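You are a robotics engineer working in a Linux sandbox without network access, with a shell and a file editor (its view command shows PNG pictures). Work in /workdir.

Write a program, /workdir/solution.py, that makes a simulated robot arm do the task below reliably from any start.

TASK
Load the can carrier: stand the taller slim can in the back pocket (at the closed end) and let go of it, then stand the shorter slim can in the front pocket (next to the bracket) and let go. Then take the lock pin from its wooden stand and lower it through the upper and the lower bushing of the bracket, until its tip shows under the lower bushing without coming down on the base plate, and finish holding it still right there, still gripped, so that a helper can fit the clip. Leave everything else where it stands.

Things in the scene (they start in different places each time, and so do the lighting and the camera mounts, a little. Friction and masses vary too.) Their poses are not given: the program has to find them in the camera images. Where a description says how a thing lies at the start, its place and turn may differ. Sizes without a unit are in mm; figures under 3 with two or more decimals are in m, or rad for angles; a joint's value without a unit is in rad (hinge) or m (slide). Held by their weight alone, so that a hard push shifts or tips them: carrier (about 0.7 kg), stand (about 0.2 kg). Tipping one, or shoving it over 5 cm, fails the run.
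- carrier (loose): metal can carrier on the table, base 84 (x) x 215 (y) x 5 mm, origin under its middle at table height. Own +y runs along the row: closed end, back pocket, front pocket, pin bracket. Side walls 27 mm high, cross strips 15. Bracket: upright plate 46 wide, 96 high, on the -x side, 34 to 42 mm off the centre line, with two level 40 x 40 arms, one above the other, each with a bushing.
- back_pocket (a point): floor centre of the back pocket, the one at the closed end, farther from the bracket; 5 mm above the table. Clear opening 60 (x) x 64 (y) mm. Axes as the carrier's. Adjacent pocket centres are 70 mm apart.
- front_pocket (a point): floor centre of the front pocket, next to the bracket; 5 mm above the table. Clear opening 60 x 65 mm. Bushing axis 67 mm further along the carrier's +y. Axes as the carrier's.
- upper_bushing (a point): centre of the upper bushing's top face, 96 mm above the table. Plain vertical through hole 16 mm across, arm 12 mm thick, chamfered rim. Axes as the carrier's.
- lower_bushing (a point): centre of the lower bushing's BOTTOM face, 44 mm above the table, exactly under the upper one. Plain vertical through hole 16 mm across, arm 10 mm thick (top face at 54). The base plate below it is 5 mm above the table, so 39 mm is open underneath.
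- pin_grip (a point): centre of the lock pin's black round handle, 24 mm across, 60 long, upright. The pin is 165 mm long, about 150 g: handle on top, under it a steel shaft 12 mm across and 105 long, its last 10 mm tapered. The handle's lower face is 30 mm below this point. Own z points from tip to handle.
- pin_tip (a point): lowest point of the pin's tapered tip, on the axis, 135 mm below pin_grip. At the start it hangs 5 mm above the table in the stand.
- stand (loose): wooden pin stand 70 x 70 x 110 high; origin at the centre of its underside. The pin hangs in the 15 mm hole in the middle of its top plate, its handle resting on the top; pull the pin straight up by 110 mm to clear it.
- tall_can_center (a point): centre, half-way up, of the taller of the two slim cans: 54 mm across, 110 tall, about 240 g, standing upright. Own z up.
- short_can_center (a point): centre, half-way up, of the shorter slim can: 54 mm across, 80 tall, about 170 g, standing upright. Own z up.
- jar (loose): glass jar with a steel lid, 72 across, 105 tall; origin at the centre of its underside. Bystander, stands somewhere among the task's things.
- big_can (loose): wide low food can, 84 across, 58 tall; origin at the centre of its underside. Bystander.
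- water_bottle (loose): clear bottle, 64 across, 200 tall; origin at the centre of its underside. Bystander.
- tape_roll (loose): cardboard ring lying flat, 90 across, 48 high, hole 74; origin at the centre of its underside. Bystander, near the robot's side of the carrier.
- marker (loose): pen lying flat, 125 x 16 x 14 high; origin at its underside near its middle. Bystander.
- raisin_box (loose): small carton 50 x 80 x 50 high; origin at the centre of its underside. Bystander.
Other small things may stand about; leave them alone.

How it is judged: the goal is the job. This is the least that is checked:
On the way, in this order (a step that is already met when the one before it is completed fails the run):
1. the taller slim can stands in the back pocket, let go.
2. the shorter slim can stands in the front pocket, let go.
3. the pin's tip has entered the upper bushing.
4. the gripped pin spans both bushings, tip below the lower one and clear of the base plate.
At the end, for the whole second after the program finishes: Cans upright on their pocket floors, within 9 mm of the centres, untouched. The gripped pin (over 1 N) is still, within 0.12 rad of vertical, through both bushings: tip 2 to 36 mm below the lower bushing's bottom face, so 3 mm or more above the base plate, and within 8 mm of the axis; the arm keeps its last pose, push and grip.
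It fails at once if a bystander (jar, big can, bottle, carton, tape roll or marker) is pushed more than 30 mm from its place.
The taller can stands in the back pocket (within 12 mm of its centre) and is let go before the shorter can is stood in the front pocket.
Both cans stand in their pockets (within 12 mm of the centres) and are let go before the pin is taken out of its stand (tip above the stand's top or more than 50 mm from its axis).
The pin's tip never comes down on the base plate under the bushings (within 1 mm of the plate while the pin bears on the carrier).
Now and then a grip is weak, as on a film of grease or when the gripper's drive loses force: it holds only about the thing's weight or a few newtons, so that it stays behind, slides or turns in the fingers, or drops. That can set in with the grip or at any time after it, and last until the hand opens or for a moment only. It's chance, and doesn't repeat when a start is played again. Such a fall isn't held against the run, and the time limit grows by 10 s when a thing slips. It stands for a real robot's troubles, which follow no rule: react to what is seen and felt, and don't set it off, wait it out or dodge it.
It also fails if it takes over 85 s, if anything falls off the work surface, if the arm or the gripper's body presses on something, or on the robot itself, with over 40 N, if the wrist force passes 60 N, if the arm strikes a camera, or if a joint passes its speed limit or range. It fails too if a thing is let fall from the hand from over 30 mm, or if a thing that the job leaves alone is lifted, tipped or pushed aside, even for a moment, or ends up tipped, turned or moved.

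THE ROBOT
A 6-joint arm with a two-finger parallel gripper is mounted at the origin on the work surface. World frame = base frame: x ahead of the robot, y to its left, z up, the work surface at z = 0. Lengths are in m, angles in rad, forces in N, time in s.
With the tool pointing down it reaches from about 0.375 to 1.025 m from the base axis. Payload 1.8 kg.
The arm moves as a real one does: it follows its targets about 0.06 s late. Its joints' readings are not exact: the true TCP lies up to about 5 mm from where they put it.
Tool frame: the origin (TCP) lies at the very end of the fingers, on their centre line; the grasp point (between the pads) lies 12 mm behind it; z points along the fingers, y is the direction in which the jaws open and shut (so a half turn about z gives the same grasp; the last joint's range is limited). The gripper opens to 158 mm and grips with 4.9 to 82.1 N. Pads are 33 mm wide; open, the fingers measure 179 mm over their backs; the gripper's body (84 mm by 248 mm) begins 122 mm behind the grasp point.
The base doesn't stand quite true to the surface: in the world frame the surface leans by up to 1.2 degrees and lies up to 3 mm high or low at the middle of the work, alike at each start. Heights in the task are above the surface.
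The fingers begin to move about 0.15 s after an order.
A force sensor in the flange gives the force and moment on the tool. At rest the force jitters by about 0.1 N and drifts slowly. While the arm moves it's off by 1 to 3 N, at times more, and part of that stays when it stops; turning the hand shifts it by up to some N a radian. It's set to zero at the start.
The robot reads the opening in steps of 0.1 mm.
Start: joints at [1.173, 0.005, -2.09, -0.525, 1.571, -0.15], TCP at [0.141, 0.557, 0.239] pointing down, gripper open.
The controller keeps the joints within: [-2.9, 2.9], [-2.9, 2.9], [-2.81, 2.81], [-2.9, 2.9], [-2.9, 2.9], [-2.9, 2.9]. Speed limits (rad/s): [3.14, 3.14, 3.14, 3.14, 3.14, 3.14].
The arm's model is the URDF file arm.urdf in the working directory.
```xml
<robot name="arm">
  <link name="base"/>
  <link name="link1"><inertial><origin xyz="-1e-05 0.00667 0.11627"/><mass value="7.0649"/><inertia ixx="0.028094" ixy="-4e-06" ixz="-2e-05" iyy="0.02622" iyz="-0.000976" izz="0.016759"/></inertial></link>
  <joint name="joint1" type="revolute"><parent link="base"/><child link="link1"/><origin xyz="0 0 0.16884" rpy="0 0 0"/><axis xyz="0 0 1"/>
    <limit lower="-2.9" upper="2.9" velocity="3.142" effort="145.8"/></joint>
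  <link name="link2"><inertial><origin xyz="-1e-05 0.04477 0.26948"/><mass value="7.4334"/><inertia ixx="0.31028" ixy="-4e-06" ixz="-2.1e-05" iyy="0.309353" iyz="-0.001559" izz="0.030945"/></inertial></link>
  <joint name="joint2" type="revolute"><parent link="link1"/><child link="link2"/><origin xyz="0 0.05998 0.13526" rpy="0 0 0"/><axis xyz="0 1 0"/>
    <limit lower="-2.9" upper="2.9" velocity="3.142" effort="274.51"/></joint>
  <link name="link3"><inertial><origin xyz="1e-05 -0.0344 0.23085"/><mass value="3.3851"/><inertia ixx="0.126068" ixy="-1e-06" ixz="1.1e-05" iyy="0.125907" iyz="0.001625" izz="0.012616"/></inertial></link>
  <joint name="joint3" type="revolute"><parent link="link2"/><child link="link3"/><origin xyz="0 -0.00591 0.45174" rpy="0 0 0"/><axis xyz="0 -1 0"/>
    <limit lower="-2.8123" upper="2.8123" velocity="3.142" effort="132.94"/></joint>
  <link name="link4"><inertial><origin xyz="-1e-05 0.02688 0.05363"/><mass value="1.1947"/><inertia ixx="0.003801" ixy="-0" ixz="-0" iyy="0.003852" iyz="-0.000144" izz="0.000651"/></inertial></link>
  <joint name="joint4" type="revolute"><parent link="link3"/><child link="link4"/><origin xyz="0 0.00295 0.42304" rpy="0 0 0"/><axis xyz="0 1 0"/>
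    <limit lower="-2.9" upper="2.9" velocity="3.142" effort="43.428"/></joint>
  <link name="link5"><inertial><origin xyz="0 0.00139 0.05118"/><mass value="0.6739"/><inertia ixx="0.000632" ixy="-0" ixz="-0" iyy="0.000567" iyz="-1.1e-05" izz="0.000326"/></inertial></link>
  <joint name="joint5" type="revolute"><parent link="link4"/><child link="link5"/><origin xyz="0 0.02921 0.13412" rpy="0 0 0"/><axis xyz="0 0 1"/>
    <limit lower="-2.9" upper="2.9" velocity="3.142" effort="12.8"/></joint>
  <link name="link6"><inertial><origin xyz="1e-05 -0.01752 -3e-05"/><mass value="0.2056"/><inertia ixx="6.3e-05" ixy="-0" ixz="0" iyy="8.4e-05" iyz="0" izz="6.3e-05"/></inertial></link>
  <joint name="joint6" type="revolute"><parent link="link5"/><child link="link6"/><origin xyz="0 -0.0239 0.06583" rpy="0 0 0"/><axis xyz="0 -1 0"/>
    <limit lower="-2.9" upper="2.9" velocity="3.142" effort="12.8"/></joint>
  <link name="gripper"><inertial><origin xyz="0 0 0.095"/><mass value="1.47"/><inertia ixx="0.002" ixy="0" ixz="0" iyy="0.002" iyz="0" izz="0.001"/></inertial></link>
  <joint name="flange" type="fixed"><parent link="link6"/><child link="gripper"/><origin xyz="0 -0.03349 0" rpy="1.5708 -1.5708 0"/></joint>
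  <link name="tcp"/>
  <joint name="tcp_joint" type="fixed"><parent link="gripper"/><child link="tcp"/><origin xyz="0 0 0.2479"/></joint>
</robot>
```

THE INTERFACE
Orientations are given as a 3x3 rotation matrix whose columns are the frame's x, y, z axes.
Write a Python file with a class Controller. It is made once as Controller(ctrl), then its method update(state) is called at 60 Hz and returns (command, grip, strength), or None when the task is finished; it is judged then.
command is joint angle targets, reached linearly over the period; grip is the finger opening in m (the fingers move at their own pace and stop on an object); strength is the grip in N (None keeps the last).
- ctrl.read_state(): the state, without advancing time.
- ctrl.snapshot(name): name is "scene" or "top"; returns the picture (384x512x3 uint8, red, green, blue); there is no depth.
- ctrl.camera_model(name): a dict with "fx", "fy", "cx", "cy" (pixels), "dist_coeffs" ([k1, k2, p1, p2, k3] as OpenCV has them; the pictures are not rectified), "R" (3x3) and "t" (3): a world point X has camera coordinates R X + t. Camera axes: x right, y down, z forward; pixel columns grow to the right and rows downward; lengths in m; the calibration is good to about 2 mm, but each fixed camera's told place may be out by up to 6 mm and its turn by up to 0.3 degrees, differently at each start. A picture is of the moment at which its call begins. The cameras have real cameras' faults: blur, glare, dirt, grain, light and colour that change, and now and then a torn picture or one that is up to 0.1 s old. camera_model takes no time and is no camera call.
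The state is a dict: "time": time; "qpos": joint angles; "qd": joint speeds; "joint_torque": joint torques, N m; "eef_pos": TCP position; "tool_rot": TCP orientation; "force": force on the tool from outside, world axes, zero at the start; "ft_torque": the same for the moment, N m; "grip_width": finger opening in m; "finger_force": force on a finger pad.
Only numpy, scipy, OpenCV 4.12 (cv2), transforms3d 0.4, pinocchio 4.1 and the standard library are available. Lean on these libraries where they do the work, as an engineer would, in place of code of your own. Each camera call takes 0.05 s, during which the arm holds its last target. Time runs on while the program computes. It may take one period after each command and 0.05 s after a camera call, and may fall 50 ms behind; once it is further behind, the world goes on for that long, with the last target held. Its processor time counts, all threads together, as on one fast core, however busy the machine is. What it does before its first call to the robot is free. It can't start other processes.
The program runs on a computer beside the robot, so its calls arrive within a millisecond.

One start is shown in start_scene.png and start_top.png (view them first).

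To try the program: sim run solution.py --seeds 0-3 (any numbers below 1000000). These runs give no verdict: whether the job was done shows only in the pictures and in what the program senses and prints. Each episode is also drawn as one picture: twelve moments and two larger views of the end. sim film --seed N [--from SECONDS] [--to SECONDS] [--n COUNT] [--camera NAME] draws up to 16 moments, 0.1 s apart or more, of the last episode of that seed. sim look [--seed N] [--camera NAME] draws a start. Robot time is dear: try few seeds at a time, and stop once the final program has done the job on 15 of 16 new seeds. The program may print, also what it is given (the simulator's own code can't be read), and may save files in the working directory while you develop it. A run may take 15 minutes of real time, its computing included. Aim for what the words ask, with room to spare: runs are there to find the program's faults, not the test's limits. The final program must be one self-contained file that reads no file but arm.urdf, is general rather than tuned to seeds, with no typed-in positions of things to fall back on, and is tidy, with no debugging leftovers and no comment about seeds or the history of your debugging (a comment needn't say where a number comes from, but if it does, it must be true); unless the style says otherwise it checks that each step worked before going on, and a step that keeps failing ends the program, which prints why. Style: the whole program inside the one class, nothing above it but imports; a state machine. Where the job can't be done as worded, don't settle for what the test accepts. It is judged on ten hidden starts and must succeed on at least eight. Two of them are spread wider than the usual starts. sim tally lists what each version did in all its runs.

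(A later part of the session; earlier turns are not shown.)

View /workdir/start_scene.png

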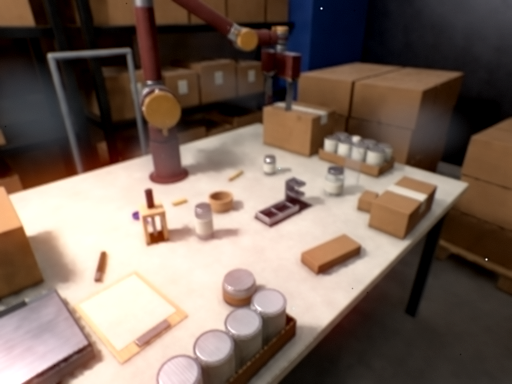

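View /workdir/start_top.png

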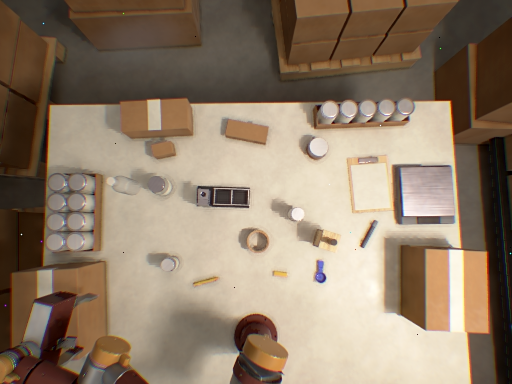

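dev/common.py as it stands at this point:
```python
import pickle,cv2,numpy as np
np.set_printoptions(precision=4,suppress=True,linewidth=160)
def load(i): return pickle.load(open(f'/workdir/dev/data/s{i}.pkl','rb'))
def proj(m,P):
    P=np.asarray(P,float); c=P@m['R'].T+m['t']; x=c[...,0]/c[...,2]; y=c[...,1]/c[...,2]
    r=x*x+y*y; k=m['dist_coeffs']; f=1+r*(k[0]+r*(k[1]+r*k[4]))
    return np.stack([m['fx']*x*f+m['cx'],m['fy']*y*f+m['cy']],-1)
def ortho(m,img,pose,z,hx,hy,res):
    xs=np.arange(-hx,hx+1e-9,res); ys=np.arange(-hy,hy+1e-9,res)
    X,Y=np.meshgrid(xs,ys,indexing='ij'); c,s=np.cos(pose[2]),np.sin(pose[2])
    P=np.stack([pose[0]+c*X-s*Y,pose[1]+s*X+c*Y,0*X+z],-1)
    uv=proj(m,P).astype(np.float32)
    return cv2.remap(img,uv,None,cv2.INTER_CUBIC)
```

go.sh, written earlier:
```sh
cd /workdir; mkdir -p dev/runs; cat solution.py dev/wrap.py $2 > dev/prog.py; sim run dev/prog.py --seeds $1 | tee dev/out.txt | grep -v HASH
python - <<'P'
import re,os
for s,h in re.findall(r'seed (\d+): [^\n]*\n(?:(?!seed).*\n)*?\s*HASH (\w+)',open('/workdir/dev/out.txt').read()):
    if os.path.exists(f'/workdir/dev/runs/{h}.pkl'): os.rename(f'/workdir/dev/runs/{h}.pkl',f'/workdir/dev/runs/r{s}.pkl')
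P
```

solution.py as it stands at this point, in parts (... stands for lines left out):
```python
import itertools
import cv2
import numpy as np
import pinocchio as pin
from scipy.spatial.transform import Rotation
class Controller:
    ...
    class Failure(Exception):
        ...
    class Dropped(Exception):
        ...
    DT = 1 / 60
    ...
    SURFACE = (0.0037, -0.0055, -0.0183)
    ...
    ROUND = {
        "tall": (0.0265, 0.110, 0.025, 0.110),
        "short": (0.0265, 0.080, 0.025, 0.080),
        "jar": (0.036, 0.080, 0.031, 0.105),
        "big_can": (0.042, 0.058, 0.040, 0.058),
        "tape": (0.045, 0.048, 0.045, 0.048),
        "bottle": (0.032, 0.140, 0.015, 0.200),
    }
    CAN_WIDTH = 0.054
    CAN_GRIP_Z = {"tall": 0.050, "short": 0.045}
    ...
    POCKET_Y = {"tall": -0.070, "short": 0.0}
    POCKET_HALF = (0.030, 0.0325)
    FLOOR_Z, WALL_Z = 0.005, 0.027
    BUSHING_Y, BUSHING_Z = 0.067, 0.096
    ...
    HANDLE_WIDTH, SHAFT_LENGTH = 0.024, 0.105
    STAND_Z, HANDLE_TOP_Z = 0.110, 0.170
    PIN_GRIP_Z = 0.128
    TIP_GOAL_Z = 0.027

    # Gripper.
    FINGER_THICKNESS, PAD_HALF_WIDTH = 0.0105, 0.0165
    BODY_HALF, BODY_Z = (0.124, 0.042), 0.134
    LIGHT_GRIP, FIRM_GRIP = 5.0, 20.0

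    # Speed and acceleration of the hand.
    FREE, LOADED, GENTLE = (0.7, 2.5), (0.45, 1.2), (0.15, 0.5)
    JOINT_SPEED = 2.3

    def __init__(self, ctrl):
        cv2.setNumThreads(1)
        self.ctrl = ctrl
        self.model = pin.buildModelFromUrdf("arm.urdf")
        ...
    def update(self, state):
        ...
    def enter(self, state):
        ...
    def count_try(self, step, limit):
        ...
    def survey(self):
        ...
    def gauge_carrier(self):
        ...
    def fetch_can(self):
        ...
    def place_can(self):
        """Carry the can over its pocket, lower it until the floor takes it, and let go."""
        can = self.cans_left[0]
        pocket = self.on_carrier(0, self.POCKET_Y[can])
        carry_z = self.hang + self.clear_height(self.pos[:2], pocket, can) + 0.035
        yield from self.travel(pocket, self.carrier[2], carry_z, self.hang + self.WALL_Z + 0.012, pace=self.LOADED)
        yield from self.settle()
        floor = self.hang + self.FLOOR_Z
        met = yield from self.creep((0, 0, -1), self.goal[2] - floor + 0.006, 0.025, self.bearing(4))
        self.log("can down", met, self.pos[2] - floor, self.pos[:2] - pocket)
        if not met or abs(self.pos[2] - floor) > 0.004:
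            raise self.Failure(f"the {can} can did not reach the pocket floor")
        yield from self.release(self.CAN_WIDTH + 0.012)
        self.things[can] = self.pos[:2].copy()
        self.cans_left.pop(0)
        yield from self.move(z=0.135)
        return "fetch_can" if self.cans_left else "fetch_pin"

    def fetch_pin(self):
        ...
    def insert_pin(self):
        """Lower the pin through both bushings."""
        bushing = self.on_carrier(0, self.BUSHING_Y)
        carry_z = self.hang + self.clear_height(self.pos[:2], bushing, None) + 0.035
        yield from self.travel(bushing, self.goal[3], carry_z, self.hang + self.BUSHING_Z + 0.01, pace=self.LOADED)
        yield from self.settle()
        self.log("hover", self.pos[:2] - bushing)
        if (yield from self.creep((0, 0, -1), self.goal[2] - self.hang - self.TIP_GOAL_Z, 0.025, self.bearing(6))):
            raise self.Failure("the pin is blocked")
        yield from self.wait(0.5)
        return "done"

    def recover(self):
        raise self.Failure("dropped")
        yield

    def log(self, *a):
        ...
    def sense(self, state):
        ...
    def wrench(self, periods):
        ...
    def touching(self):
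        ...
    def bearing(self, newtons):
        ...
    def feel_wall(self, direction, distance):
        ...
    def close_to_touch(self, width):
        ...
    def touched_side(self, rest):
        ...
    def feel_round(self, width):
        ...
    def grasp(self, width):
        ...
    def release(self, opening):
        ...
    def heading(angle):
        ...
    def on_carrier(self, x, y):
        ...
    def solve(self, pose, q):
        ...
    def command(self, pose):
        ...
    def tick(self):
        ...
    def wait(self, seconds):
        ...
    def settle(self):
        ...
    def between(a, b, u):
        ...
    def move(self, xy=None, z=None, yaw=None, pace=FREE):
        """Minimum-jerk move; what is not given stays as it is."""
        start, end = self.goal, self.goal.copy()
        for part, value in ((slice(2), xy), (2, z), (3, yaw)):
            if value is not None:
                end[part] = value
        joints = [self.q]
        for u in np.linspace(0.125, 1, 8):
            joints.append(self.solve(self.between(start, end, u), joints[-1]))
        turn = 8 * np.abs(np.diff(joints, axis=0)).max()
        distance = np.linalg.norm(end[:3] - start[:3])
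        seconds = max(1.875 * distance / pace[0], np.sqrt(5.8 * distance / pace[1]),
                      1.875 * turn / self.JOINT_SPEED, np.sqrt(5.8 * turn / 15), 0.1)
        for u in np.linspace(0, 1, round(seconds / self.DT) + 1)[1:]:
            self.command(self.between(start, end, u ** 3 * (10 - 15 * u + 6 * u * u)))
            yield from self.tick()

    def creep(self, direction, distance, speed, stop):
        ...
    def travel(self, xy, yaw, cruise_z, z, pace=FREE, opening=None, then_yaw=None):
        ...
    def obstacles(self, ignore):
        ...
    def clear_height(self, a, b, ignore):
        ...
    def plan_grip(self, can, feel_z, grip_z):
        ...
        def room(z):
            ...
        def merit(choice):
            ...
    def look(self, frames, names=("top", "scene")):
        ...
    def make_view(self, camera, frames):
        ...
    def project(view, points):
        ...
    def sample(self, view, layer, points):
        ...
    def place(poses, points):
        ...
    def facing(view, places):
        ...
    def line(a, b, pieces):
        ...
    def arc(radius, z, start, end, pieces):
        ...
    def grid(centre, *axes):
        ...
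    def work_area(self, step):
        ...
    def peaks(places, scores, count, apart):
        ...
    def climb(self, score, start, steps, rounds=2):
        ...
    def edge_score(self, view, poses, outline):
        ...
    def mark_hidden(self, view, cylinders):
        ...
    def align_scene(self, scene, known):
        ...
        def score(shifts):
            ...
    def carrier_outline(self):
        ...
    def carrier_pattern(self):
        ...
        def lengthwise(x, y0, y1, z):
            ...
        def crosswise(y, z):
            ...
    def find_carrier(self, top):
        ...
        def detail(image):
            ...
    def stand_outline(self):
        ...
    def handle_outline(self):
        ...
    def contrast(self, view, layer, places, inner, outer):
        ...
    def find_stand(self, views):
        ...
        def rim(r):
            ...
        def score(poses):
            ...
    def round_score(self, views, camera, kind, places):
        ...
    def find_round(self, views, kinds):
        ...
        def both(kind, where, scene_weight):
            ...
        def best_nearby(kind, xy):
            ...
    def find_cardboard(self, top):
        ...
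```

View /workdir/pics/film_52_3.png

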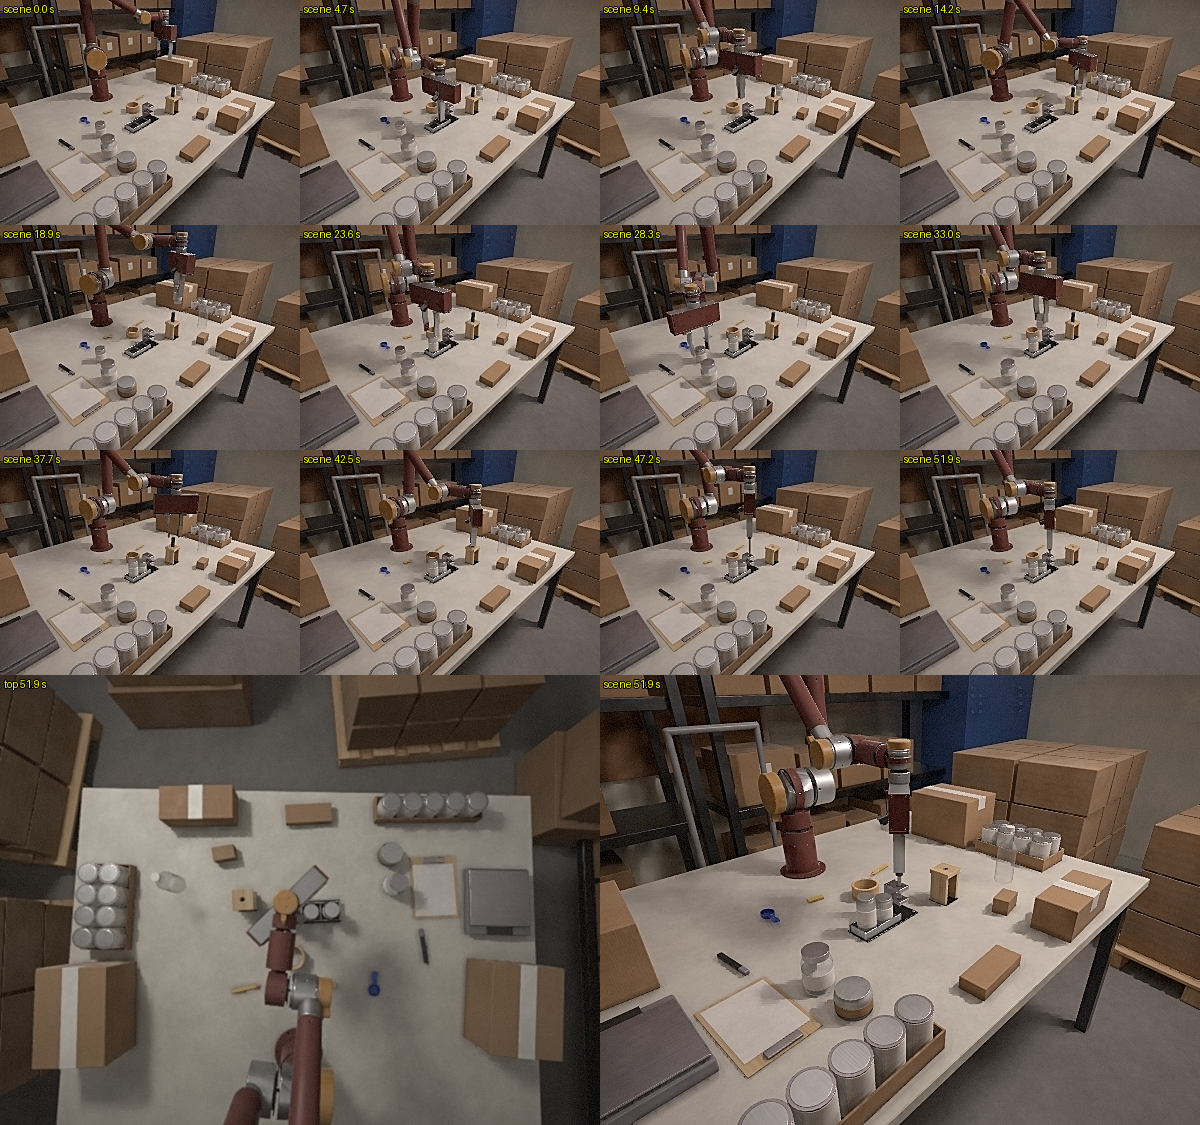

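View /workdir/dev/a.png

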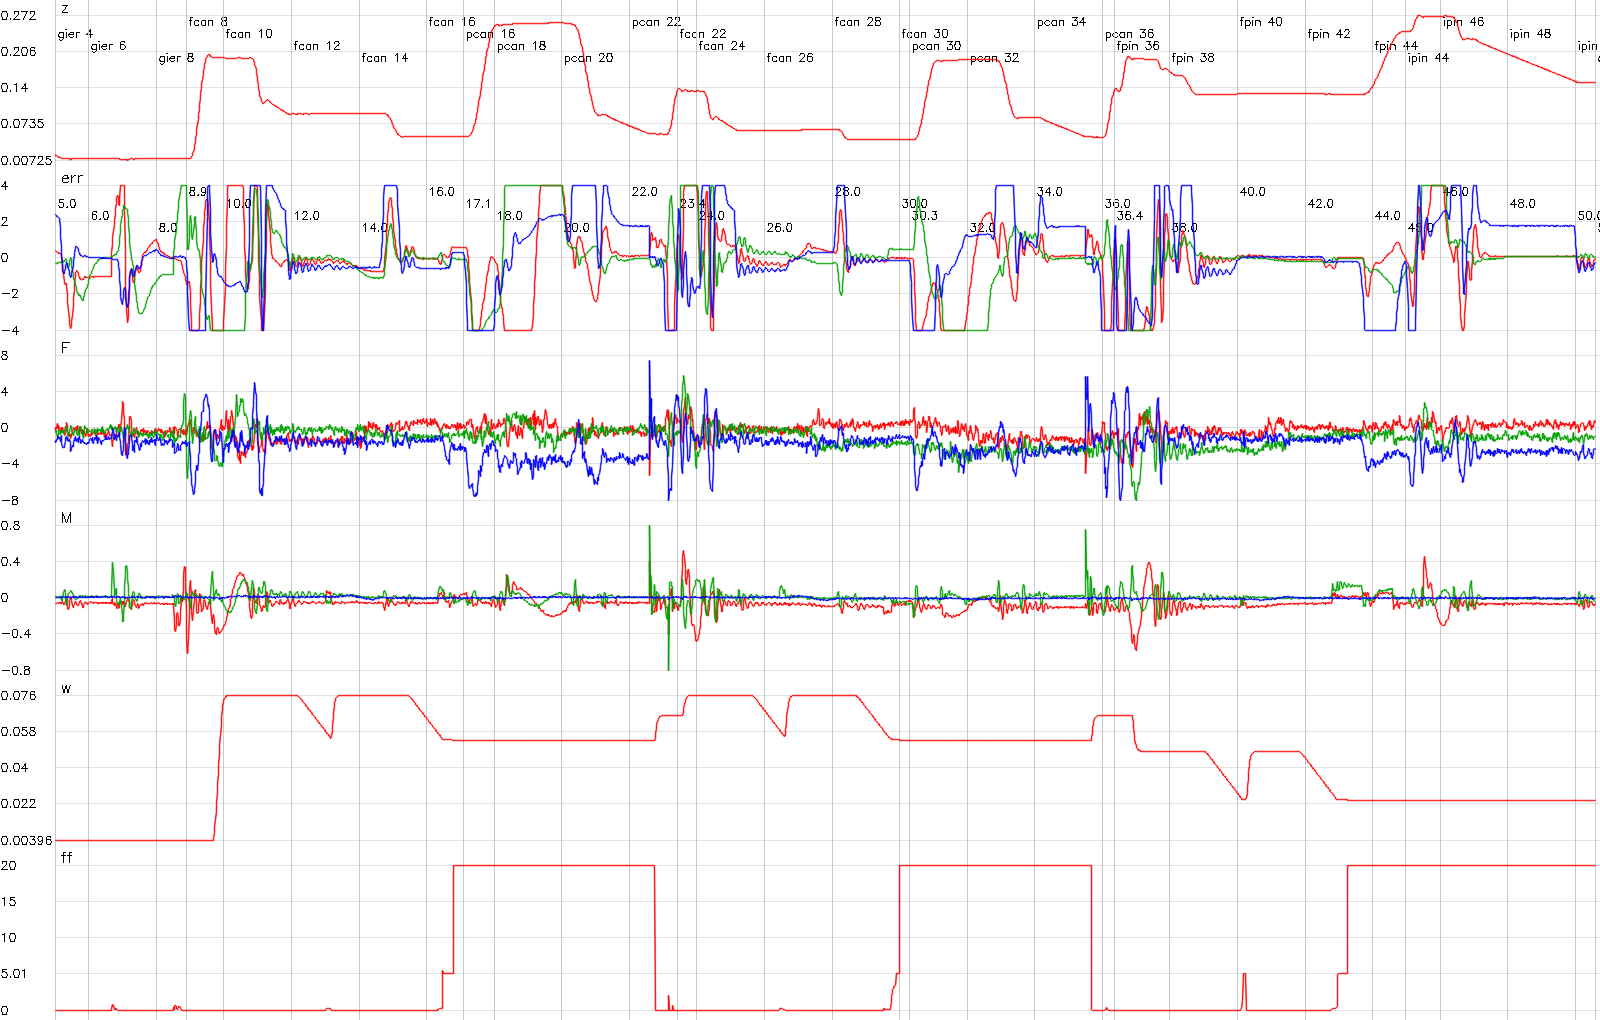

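```bash
cd /workdir; python - <<'E'
s=open('solution.py').read()
s=s.replace("(0.7, 2.5), (0.45, 1.2), (0.15, 0.5)","(0.7, 1.4), (0.45, 1.0), (0.15, 0.4)").replace("np.sqrt(5.8 * turn / 15), 0.1)","np.sqrt(5.8 * turn / 15), min(0.5, 0.1 + 100 * distance))")
s=s.replace("self.release(self.CAN_WIDTH + 0.012)","self.release(self.CAN_WIDTH + 0.022)").replace("        yield from self.move(z=0.135)\n","")
s=s.replace('''        self.log("hover", self.pos[:2] - bushing)
''','''        self.log("hover", self.pos[:2] - bushing)
        self.look(3, ["scene"])
''').replace('''        yield from self.wait(0.5)
        return "done"''','''        yield from self.wait(0.5)
        self.look(3, ["scene"])
        return "done"''').replace('''        raise self.Failure("dropped")
        yield''','''        yield from self.wait(0.7)
        self.look(3)
        raise self.Failure("dropped")''')
open('solution.py','w').write(s)
E
bash dev/go.sh 0-2,4-8 2>&1 | grep -v -e '->' -e feel -e plan -e margin
```

```text
seed 0: ran (55.08 s, 1.35 s of it while the program computed)
  peaks (forces smoothed over 0.04 s; joint_speed as a share of its limit): {'wrist_N': 6.7, 'joint_speed': 0.73}
  printed:
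    9.1 camera error [-0.0008, -0.0004] pushed [0.0003, -0.0001]
    13.5 can error tall [-0.0006, 0.0003]
    16.9 grasp 0.0541 [0.0, -0.0001]
    17.6 held 0.0534 19.9977
    22.1 can down True -0.0001 [0.0002, -0.0001]
    27.1 can error short [-0.0021, 0.0001]
    30.1 grasp 0.0579 [-0.0, 0.0019]
    30.9 held 0.0531 19.9984
    36.1 can down True -0.0011 [0.0009, -0.0001]
    41.8 pin error [0.0002, 0.0003]
    44.3 grasp 0.0265 [0.0009, -0.0009]
    45.1 held 0.0235 19.9856
    49.7 hover [-0.0008, 0.0011]
seed 1: ran (56.96 s, 1.16 s of it while the program computed)
  peaks (forces smoothed over 0.04 s; joint_speed as a share of its limit): {'wrist_N': 7.15, 'joint_speed': 0.73}
  printed:
    9.0 camera error [0.0089, -0.0076] pushed [0.0001, 0.0007]
    14.1 can error tall [-0.0023, -0.0013]
    17.1 grasp 0.0623 [0.0027, -0.0032]
    18.0 held 0.0531 19.9969
    24.0 can down True -0.0008 [0.0002, -0.0002]
    29.4 can error short [-0.0013, -0.0001]
    32.1 grasp 0.064 [-0.0, 0.005]
    33.1 held 0.0534 20.0012
    38.1 can down True -0.0005 [0.0001, -0.0]
    43.5 pin error [-0.0023, -0.0017]
    46.0 grasp 0.0284 [0.0013, -0.0018]
    46.8 held 0.0235 19.9951
    51.5 hover [0.0001, 0.0008]
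seed 2: ran (54.31 s, 1.31 s of it while the program computed)
  peaks (forces smoothed over 0.04 s; joint_speed as a share of its limit): {'wrist_N': 6.37, 'joint_speed': 0.73}
  printed:
    9.0 camera error [-0.003, -0.0002] pushed [0.0003, -0.0001]
    13.1 can error tall [-0.0004, -0.0041]
    16.1 grasp 0.0563 [-0.0011, 0.0004]
    16.8 held 0.0532 19.9945
    21.2 can down True -0.0003 [0.0003, -0.0004]
    26.1 can error short [-0.0015, -0.0001]
    29.1 grasp 0.0563 [-0.0, 0.0012]
    29.8 held 0.0536 19.9984
    34.9 can down True -0.0001 [0.0001, -0.0]
    41.6 pin error [-0.0002, 0.0005]
    44.0 grasp 0.0298 [-0.002, 0.0021]
    44.9 held 0.0235 19.9903
    48.9 hover [-0.0002, 0.0005]
seed 4: ran (54.93 s, 1.17 s of it while the program computed)
  peaks (forces smoothed over 0.04 s; joint_speed as a share of its limit): {'wrist_N': 7.46, 'joint_speed': 0.73}
  printed:
    9.8 camera error [0.0081, 0.0031] pushed [0.0003, -0.0]
    14.2 can error tall [0.0015, 0.0001]
    17.2 grasp 0.0615 [0.0, -0.0037]
    18.1 held 0.0532 20.0002
    22.1 can down True -0.0001 [0.0005, 0.0006]
    26.9 can error short [0.0007, 0.0002]
    29.8 grasp 0.059 [0.0, -0.0025]
    30.6 held 0.0531 19.9986
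    35.8 can down True -0.0003 [0.0003, 0.0001]
    42.7 pin error [-0.0009, -0.001]
    45.0 grasp 0.032 [-0.0025, 0.0032]
    46.0 held 0.0235 19.9911
    49.5 hover [0.0, 0.0005]
seed 5: ran (55.48 s, 1.29 s of it while the program computed)
  peaks (forces smoothed over 0.04 s; joint_speed as a share of its limit): {'wrist_N': 6.52, 'joint_speed': 0.73}
  printed:
    9.9 camera error [0.0057, 0.0008] pushed [0.0004, -0.0]
    14.8 can error tall [-0.0038, -0.0003]
    17.9 grasp 0.0596 [-0.0, 0.0028]
    18.6 held 0.0534 19.9971
    23.5 can down True -0.0 [0.0001, -0.0001]
    27.8 can error short [0.0015, 0.0002]
    30.8 grasp 0.0689 [0.0, -0.0074]
    31.8 held 0.0534 20.0011
    36.6 can down True -0.0001 [0.0005, -0.0001]
    42.1 pin error [-0.0024, -0.002]
    44.6 grasp 0.0298 [0.0019, -0.0022]
    45.4 held 0.0235 20.0004
    50.0 hover [0.0002, 0.0009]
seed 6: ran (55.8 s, 1.23 s of it while the program computed)
  peaks (forces smoothed over 0.04 s; joint_speed as a share of its limit): {'wrist_N': 6.54, 'joint_speed': 0.73}
  printed:
    9.9 camera error [0.0062, 0.0041] pushed [0.0004, -0.0]
    14.2 can error tall [0.0017, 0.0002]
    17.4 grasp 0.0574 [0.0, -0.0017]
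    18.2 held 0.0535 19.9991
    22.5 can down True -0.0002 [0.0004, 0.0001]
    27.7 can error short [-0.0005, -0.0003]
    30.1 grasp 0.0706 [-0.0014, 0.0082]
    31.1 held 0.0536 19.9997
    35.9 can down True -0.0004 [0.0002, -0.0001]
    42.9 pin error [-0.0001, 0.0005]
    45.3 grasp 0.0298 [-0.0018, 0.0023]
    46.2 held 0.0235 19.9888
    50.4 hover [-0.0003, 0.0005]
seed 7: ran (57.03 s, 1.18 s of it while the program computed)
  peaks (forces smoothed over 0.04 s; joint_speed as a share of its limit): {'wrist_N': 7.06, 'joint_speed': 0.73}
  printed:
    9.7 camera error [0.0049, 0.0032] pushed [0.0005, 0.0002]
    15.1 can error tall [-0.0012, -0.0001]
    18.0 grasp 0.0648 [0.0009, -0.0053]
    19.0 held 0.0532 19.998
    23.7 can down True -0.0001 [0.0005, -0.0002]
    28.6 can error short [-0.0014, -0.0002]
    31.5 grasp 0.0574 [-0.0, 0.0017]
    32.2 held 0.0535 19.9998
    37.1 can down True -0.0001 [0.0001, -0.0]
    44.2 pin error [0.0009, 0.0007]
    47.0 grasp 0.0287 [-0.0015, 0.0018]
    47.7 held 0.0235 19.9988
    51.6 hover [-0.0002, 0.0004]
seed 8: ran (55.14 s, 1.18 s of it while the program computed)
  peaks (forces smoothed over 0.04 s; joint_speed as a share of its limit): {'wrist_N': 6.36, 'joint_speed': 0.73}
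  printed:
    9.5 camera error [0.0025, 0.005] pushed [0.0004, 0.0003]
    14.0 can error tall [-0.0002, 0.0001]
    17.6 grasp 0.0604 [-0.0, 0.0032]
    18.4 held 0.0536 20.0
    22.9 can down True -0.0002 [0.0004, -0.0004]
    27.8 can error short [0.0017, 0.0003]
    30.8 grasp 0.0637 [0.0, -0.0048]
    31.7 held 0.0535 20.0025
    37.4 can down True -0.0006 [0.0005, -0.0001]
    42.8 pin error [-0.0008, -0.0006]
    45.2 grasp 0.0301 [-0.002, 0.0024]
    46.0 held 0.0235 19.9854
    49.7 hover [-0.0003, 0.0005]
seed 0 drawn, picture: /workdir/pics/film_60_0.png
seed 1 drawn, picture: /workdir/pics/film_60_1.png
seed 2 drawn, picture: /workdir/pics/film_60_2.png
seed 4 drawn, picture: /workdir/pics/film_60_4.png
seed 5 drawn, picture: /workdir/pics/film_60_5.png
seed 6 drawn, picture: /workdir/pics/film_60_6.png
seed 7 drawn, picture: /workdir/pics/film_60_7.png
seed 8 drawn, picture: /workdir/pics/film_60_8.png
8 run
```

```bash
cd /workdir/dev; cat > bias.py <<'E'
from common import *; import sys,os,glob; sys.path.insert(0,'/workdir'); os.chdir('/workdir')
from solution import Controller
def views_of(c,D):
    return {n:c.make_view(D['cams'][n],[p[2] for p in D['pics'] if p[1]==n and p[0]<1]) for n in ('top','scene')}
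if __name__=='__main__':
  rows=[];tiles=[]
  for f in sorted(glob.glob('dev/runs/r*.pkl')):
    D=pickle.load(open(f,'rb')); c=Controller(None); V=views_of(c,D); R=D['rec']; V['scene']['shift']=D['shift']
    g=[R[i]['pos'][:2] for i in range(1,len(R)) if R[i]['held'] and not R[i-1]['held']]
    print(f,'min ff ratio',min(r['ff']/r['N'] for r in R if r['held']))
    for k,p in zip(('tall','short','pin'),g):
        p0=p-D['err']
        if k=='pin': e=c.find_stand(V)[:2]; e2=e
        else:
            e=c.climb(lambda w:c.round_score(V,'top',k,w),p0,(.003,.003),3)[0]; e2=c.climb(lambda w:c.round_score(V,'scene',k,w),p0,(.003,.003),3)[0]
            h=c.ROUND[k][3]; x,y=np.mgrid[.05:-.05:-.0007,.05:-.05:-.0007]
            V['top']['rgb']=np.mean([q[2] for q in D['pics'] if q[1]=='top' and q[0]<1],0).astype(np.float32)
            a=c.sample(V['top'],'rgb',np.dstack([x+p0[0],y+p0[1],0*x+h])); a=((a-a.mean())/a.std()*45+128).clip(0,255).astype(np.uint8)[...,::-1].copy()
            cv2.ellipse(a,(71,71),(39,39),0,0,360,(0,0,255)); cv2.putText(a,f[9:-4]+k,(0,12),0,.4,(0,0,255)); tiles.append(a)
        print('  ',k,p.round(3),'top',((p0-e)*1e3).round(1),'scene',((p0-e2)*1e3).round(1)); rows.append((k,p,p0-e,D['carrier']))
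  pickle.dump(rows,open('dev/rows.pkl','wb'))
  tiles+=[0*tiles[0]]*(-len(tiles)%9); cv2.imwrite('dev/a.png',np.vstack([np.hstack(tiles[i:i+9]) for i in range(0,len(tiles),9)]))
E
python bias.py; cat > pins.py <<'E'
from common import *; import glob
T=[]
for f in sorted(glob.glob('runs/r*.pkl')):
    D=pickle.load(open(f,'rb')); P=[p for p in D['pics'] if p[0]>10]
    if len(P)<6: continue
    u,v=proj(D['cams']['scene'],np.r_[D['rec'][-1]['pos'][:2],.14]).astype(int)
    T.append(np.vstack([cv2.resize(np.mean([p[2] for p in P[k:k+3]],0).astype(np.uint8)[v-55:v+45,u-25:u+25,::-1],None,fx=4,fy=4,interpolation=cv2.INTER_CUBIC) for k in (0,3)]))
cv2.imwrite('b.png',np.hstack(T))
E
python pins.py
```

View /workdir/dev/a.png

View /workdir/dev/b.png

```text
dev/runs/r0.pkl min ff ratio 0.9989981353282928
   tall [0.415 0.183] top [-0.7  0.5] scene [ 10.4 -10.9]
   short [0.514 0.401] top [-3.   0.2] scene [-3.  -0.7]
   pin [ 0.594 -0.303] top [-0.1 -0.3] scene [-0.1 -0.3]
dev/runs/r1.pkl min ff ratio 0.9992090263040154
   tall [ 0.361 -0.415] top [-1.2 -4.3] scene [ 1.3 -1.8]
   short [0.469 0.396] top [-1.2  3.7] scene [  4.1 -14. ]
   pin [ 0.507 -0.293] top [-2.4 -2.1] scene [-2.4 -2.1]
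dev/runs/r2.pkl min ff ratio 0.9988635639572649
   tall [ 0.489 -0.252] top [-1.2 -3.6] scene [ 0.5 -3.5]
   short [0.532 0.24 ] top [-1.2  0. ] scene [-4.3  3. ]
   pin [0.477 0.386] top [-0.7  0.7] scene [-0.7  0.7]
dev/runs/r3.pkl min ff ratio 0.9988501389963481
   tall [0.436 0.4  ] top [0.7 1.2] scene [3.5 9.7]
   short [ 0.438 -0.269] top [-2.3 -0.5] scene [ 7.3 -4.3]
   pin [0.533 0.203] top [-0.4  0.1] scene [-0.4  0.1]
dev/runs/r4.pkl min ff ratio 0.9986375346779823
   tall [ 0.697 -0.187] top [ 1.7 -2.3] scene [-6.7  3. ]
   short [ 0.38  -0.224] top [ 0.5 -0.5] scene [-1.1  0. ]
   pin [0.451 0.252] top [-2.2  1.1] scene [-2.2  1.1]
dev/runs/r5.pkl min ff ratio 0.9975084339966998
   tall [0.613 0.282] top [-4.2  0.5] scene [ 1.8 -8.3]
   short [ 0.527 -0.197] top [ 1.8 -6.5] scene [-2.8  0.5]
   pin [ 0.438 -0.328] top [-1.6 -3.4] scene [-1.6 -3.4]
dev/runs/r6.pkl min ff ratio 0.9971227571368217
   tall [ 0.59  -0.229] top [0.7 1.2] scene [-1.8 -0.7]
   short [0.542 0.386] top [-1.3  6.2] scene [-1.2  3.5]
   pin [0.415 0.419] top [-0.8  0.9] scene [-0.8  0.9]
dev/runs/r7.pkl min ff ratio 0.9978637173771858
   tall [ 0.533 -0.237] top [ 0.5 -5.3] scene [ 6.5 -1.8]
   short [0.455 0.239] top [-1.8 -0.5] scene [ 5.3 -3.1]
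   pin [0.626 0.357] top [1.1 0.5] scene [1.1 0.5]
dev/runs/r8.pkl min ff ratio 0.9983990344854803
   tall [0.407 0.162] top [-1.2  0.5] scene [ 7.7 -3.5]
   short [ 0.396 -0.351] top [ 3.5 -3.5] scene [ 2.5 -2.5]
   pin [0.518 0.366] top [-0.6 -1. ] scene [-0.6 -1. ]
```

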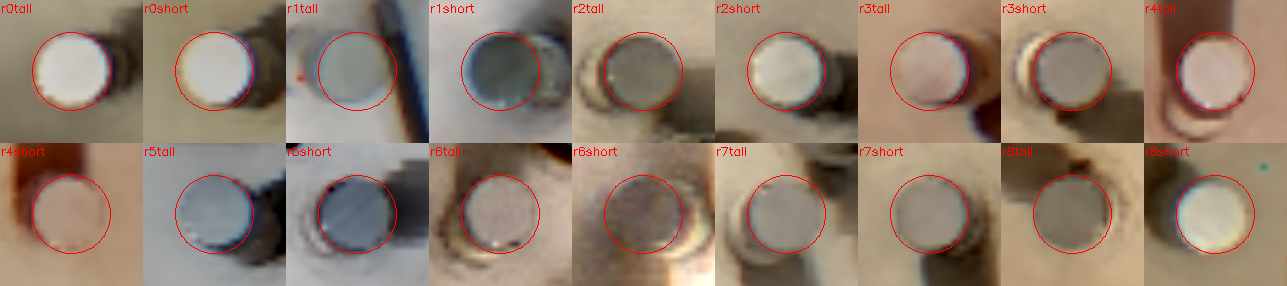

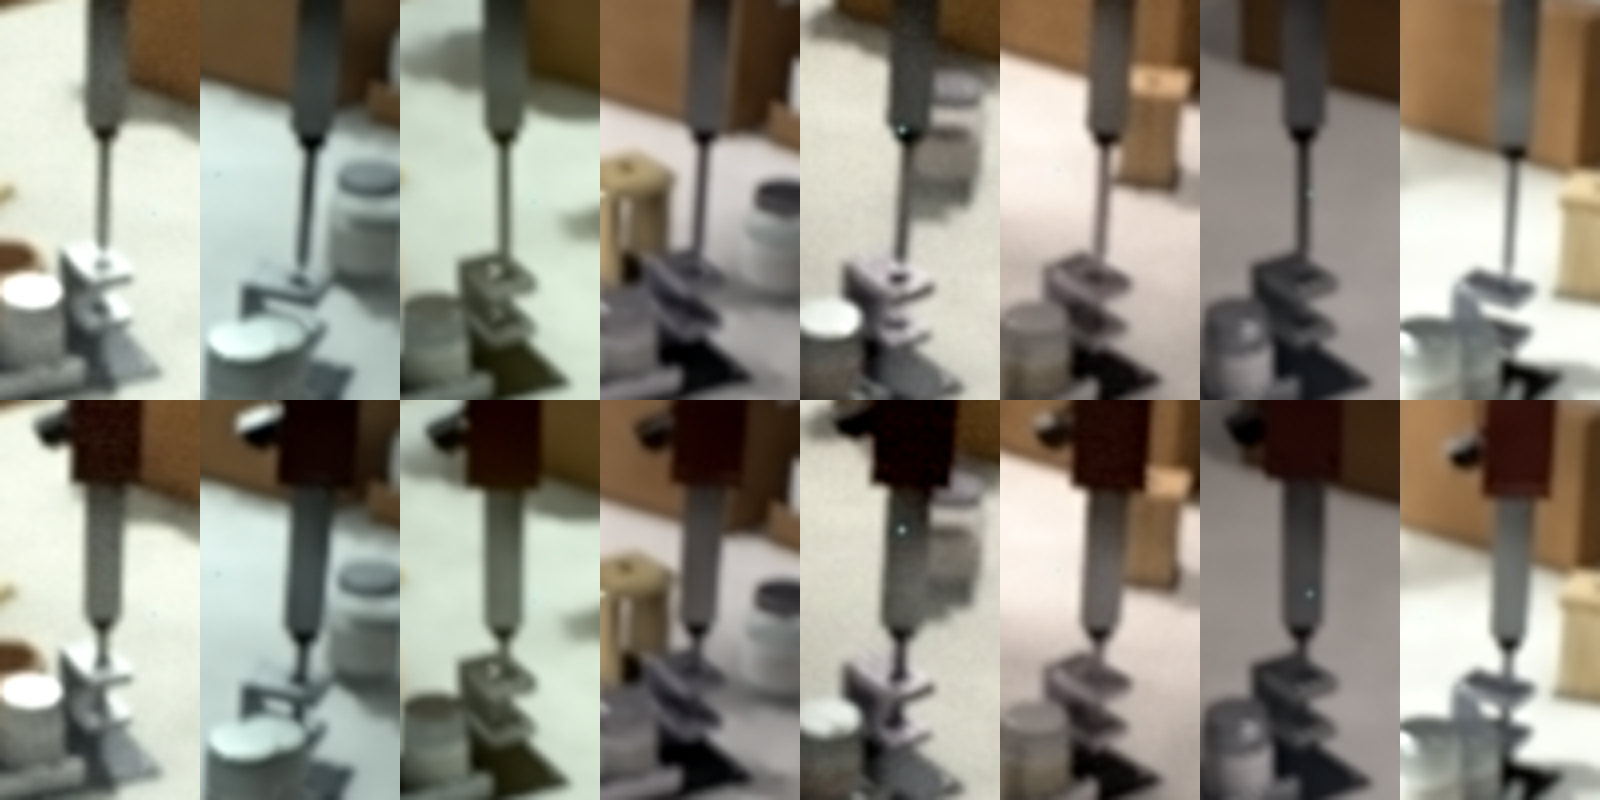

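```bash
cd /workdir/dev; cat > bias2.py <<'E'
from bias import *
def truth(R):
    # rebuild first-contact positions from the log
    out=[];i=0;ev=[]
    for i in range(20,len(R)-10):
        r=R[i]
        if r['state'] in('fetch_can','fetch_pin') and r['ff']>.02 and R[i-1]['ff']<=.02 and all(x['ff']<=.02 for x in R[i-15:i]) and r['op']<R[i-5]['op']+1e-9 or False:
            if R[i-1]['op']>=R[i-5]['op']: continue
            W=.054 if r['state']=='fetch_can' else .024; jaw=np.array([np.cos(r['goal'][3]),np.sin(r['goal'][3])])
            m=np.mean([x['wr'] for x in R[i+1:i+7]],0)-np.mean([x['wr'] for x in R[i-14:i]],0)
            ev.append((jaw,jaw@r['pos'][:2]+np.sign(jaw@(-m[4],m[3]))*(r['w']-W)/2))
    return [np.linalg.solve([a[0],b[0]],[a[1],b[1]]) for a,b in zip(ev[::2],ev[1::2])]
S=[]
for f in sorted(glob.glob('dev/runs/r*.pkl')):
    D=pickle.load(open(f,'rb')); c=Controller(None); V=views_of(c,D); V['scene']['shift']=D['shift']
    for k,p in zip(('tall','short','pin'),truth(D['rec'])): S.append((k,p-D['err'],V,D['carrier'][:2]-D['err']))
def rep(name,E,ks):
    E=np.array(E)*1e3; P=np.array([s[1]-s[3] for s in S if s[0] in ks]); sc=(E[:,1]@P[:,1])/(P[:,1]@P[:,1])
    print(name,'mean',E.mean(0).round(1),'rms',np.sqrt((E**2).mean(0)).round(1),'max',abs(E).max(0).round(1),'yscale %.1f'%sc,'resid',np.std(E[:,1]-sc*P[:,1]).round(1))
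rep('pin',[p-c.find_stand(V)[:2] for k,p,V,_ in S if k=='pin'],['pin'])
C=[s for s in S if s[0]!='pin']; ks=['tall','short']
E0=[c.climb(lambda w:c.round_score(V,'top',k,w)+.25*c.round_score(V,'scene',k,w),p,(.003,.003),3)[0] for k,p,V,_ in C]
rep('edge',[s[1]-e for s,e in zip(C,E0)],ks)
def lid(V,k,w,ri,ro,kk,ew):
    h=c.ROUND[k][3]; P=c.facing(V['top'],w); f=lambda r:c.sample(V['top'],'grey',c.place(P,c.arc(r,h,0,6.08,15)))
    m=np.median(f(.012),1)[:,None]; s=np.sqrt(np.abs(f(ro)-m)+1).mean(1)-kk*np.sqrt(np.abs(f(ri)-m)+1).mean(1)
    return s+ew*c.round_score(V,'top',k,w)
for ri,ro in((.02,.028),(.022,.028),(.022,.03)):
  for kk in (1,2):
    for ew in (0,2):
      rep(f'{ri} {ro} {kk} {ew}',[p-c.climb(lambda w:lid(V,k,w,ri,ro,kk,ew),e,(.0025,.0025),2)[0] for (k,p,V,_),e in zip(C,E0)],ks)
E
python bias2.py; cat > pins2.py <<'E'
from bias import *
for f in sorted(glob.glob('dev/runs/r*.pkl')):
    D=pickle.load(open(f,'rb')); P=[p for p in D['pics'] if p[0]>10]; c=Controller(None)
    if len(P)<6: continue
    for k in (0,3):
        v=c.make_view(D['cams']['scene'],[p[2] for p in P[k:k+3]]); v['shift']=D['shift']
        pos=min(D['rec'],key=lambda r:abs(r['t']-P[k][0]))['pos']; xy=pos[:2]-D['err']
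        z,y=np.mgrid[0.004:-.05:-.003,-.03:.0301:.001]
        G=c.sample(v,'grey',c.place(c.facing(v,xy[None]),np.c_[0*y.ravel(),y.ravel(),z.ravel()+pos[2]]).reshape(*y.shape,3))
        j=20+G[4:9,20:41].mean(0).argmin()
        r=(G[:,j-7]+G[:,j+7])/(G[:,j-19]+G[:,j+19])
        print(f[9:-4],k,j-30,' '.join('%3d'%(x*100) for x in r))
E
python pins2.py
```

```text
r0 0 1  52  50  46  41  37  35  37  49  62  73  79  82  84  84  85  85  85  85
r0 3 0  47  47  47  46  43  41  43  51  63  73  80  84  86  87  89  89  86  83
r1 0 4  38  33  28  24  25  36  53  68  76  79  80  82  83  84  84  84  83  83
r1 3 4  41  40  37  34  35  45  61  76  85  88  89  88  87  85  83  80  75  72
r2 0 -1  42  40  39  37  34  33  35  45  59  71  79  82  83  83  84  83  83  82
r2 3 -1  50  50  51  49  46  43  43  49  60  71  77  79  77  72  67  67  71  76
r4 0 4 100  98  85  67  51  40  38  47  59  70  77  80  80  80  80  80  81  82
r4 3 2  51  52  52  52  47  42  38  41  52  65  76  81  83  81  78  74  71  69
r5 0 4  38  36  37  38  42  40  35  36  52  68  78  81  82  82  82  81  81  81
r5 3 2  58  56  53  48  43  38  38  44  57  69  77  80  80  81  81  79  78  74
r6 0 2  49  49  48  44  39  36  41  55  77  94 104 106 106 105 104 103 100  98
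r6 3 1  47  46  46  45  42  38  37  42  54  67  75  79  81  81  81  81  77  72
r7 0 -2  52  52  48  41  33  28  33  47  62  73  78  80  80  80  80  80  80  80
r7 3 -2  53  52  51  47  41  37  40  51  63  73  78  77  75  74  73  70  65  60
r8 0 0  90  89  87  79  67  50  44  57  75  87  91  90  89  87  86  85  84  84
r8 3 -1  49  48  46  44  40  39  44  54  66  76  83  85  86  87  89  89  86  84
Traceback (most recent call last):
  File "/workdir/dev/bias2.py", line 16, in <module>
    for k,p in zip(('tall','short','pin'),truth(D['rec'])): S.append((k,p-D['err'],V,D['carrier'][:2]-D['err']))
                                          ~~~~~^^^^^^^^^^
  File "/workdir/dev/bias2.py", line 12, in truth
    return [np.linalg.solve([a[0],b[0]],[a[1],b[1]]) for a,b in zip(ev[::2],ev[1::2])]
            ~~~~~~~~~~~~~~~^^^^^^^^^^^^^^^^^^^^^^^^^
numpy.linalg.LinAlgError: Singular matrix
```

```bash
cd /workdir/dev; sed -i "s/ and r\['op'\]<R\[i-5\]\['op'\]+1e-9 or False//" bias2.py; python bias2.py
```

```text
pin mean [-1.4  0.4] rms [2.  2.8] max [3.9 4.7] yscale 7.7 resid 1.1
edge mean [-0.7 -0.7] rms [2.1 3.9] max [4.7 7.3] yscale 10.6 resid 2.0
0.02 0.028 1 0 mean [-1.4 -0.8] rms [2.5 3.1] max [5.8 6.5] yscale 8.0 resid 1.7
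0.02 0.028 1 2 mean [-1.4 -0.7] rms [2.5 3. ] max [5.8 5.8] yscale 8.0 resid 1.5
0.02 0.028 2 0 mean [-1.3 -1.6] rms [2.5 4.3] max [ 5.8 12.2] yscale 7.9 resid 3.1
0.02 0.028 2 2 mean [-1.3 -1.4] rms [2.5 4.2] max [ 5.8 12.2] yscale 8.8 resid 2.8
0.022 0.028 1 0 mean [-1.4 -1.1] rms [2.2 3.4] max [4.  9.2] yscale 6.7 resid 2.4
0.022 0.028 1 2 mean [-1.3 -0.8] rms [2.1 3.4] max [3.8 8.2] yscale 7.3 resid 2.3
0.022 0.028 2 0 mean [-1.4 -1. ] rms [2.3 3.3] max [4.  9.2] yscale 6.1 resid 2.5
0.022 0.028 2 2 mean [-1.3 -0.9] rms [2.2 3.5] max [3.8 9.2] yscale 6.9 resid 2.6
0.022 0.03 1 0 mean [-1.5 -1.1] rms [2.3 3.2] max [4.  9.7] yscale 5.3 resid 2.5
0.022 0.03 1 2 mean [-1.  -0.9] rms [2.1 3.5] max [4.  9.7] yscale 7.0 resid 2.6
0.022 0.03 2 0 mean [-1.5 -1.1] rms [2.4 3.4] max [4.  9.7] yscale 5.8 resid 2.6
0.022 0.03 2 2 mean [-1.2 -1.1] rms [2.1 3.4] max [4.  9.7] yscale 6.4 resid 2.5
```

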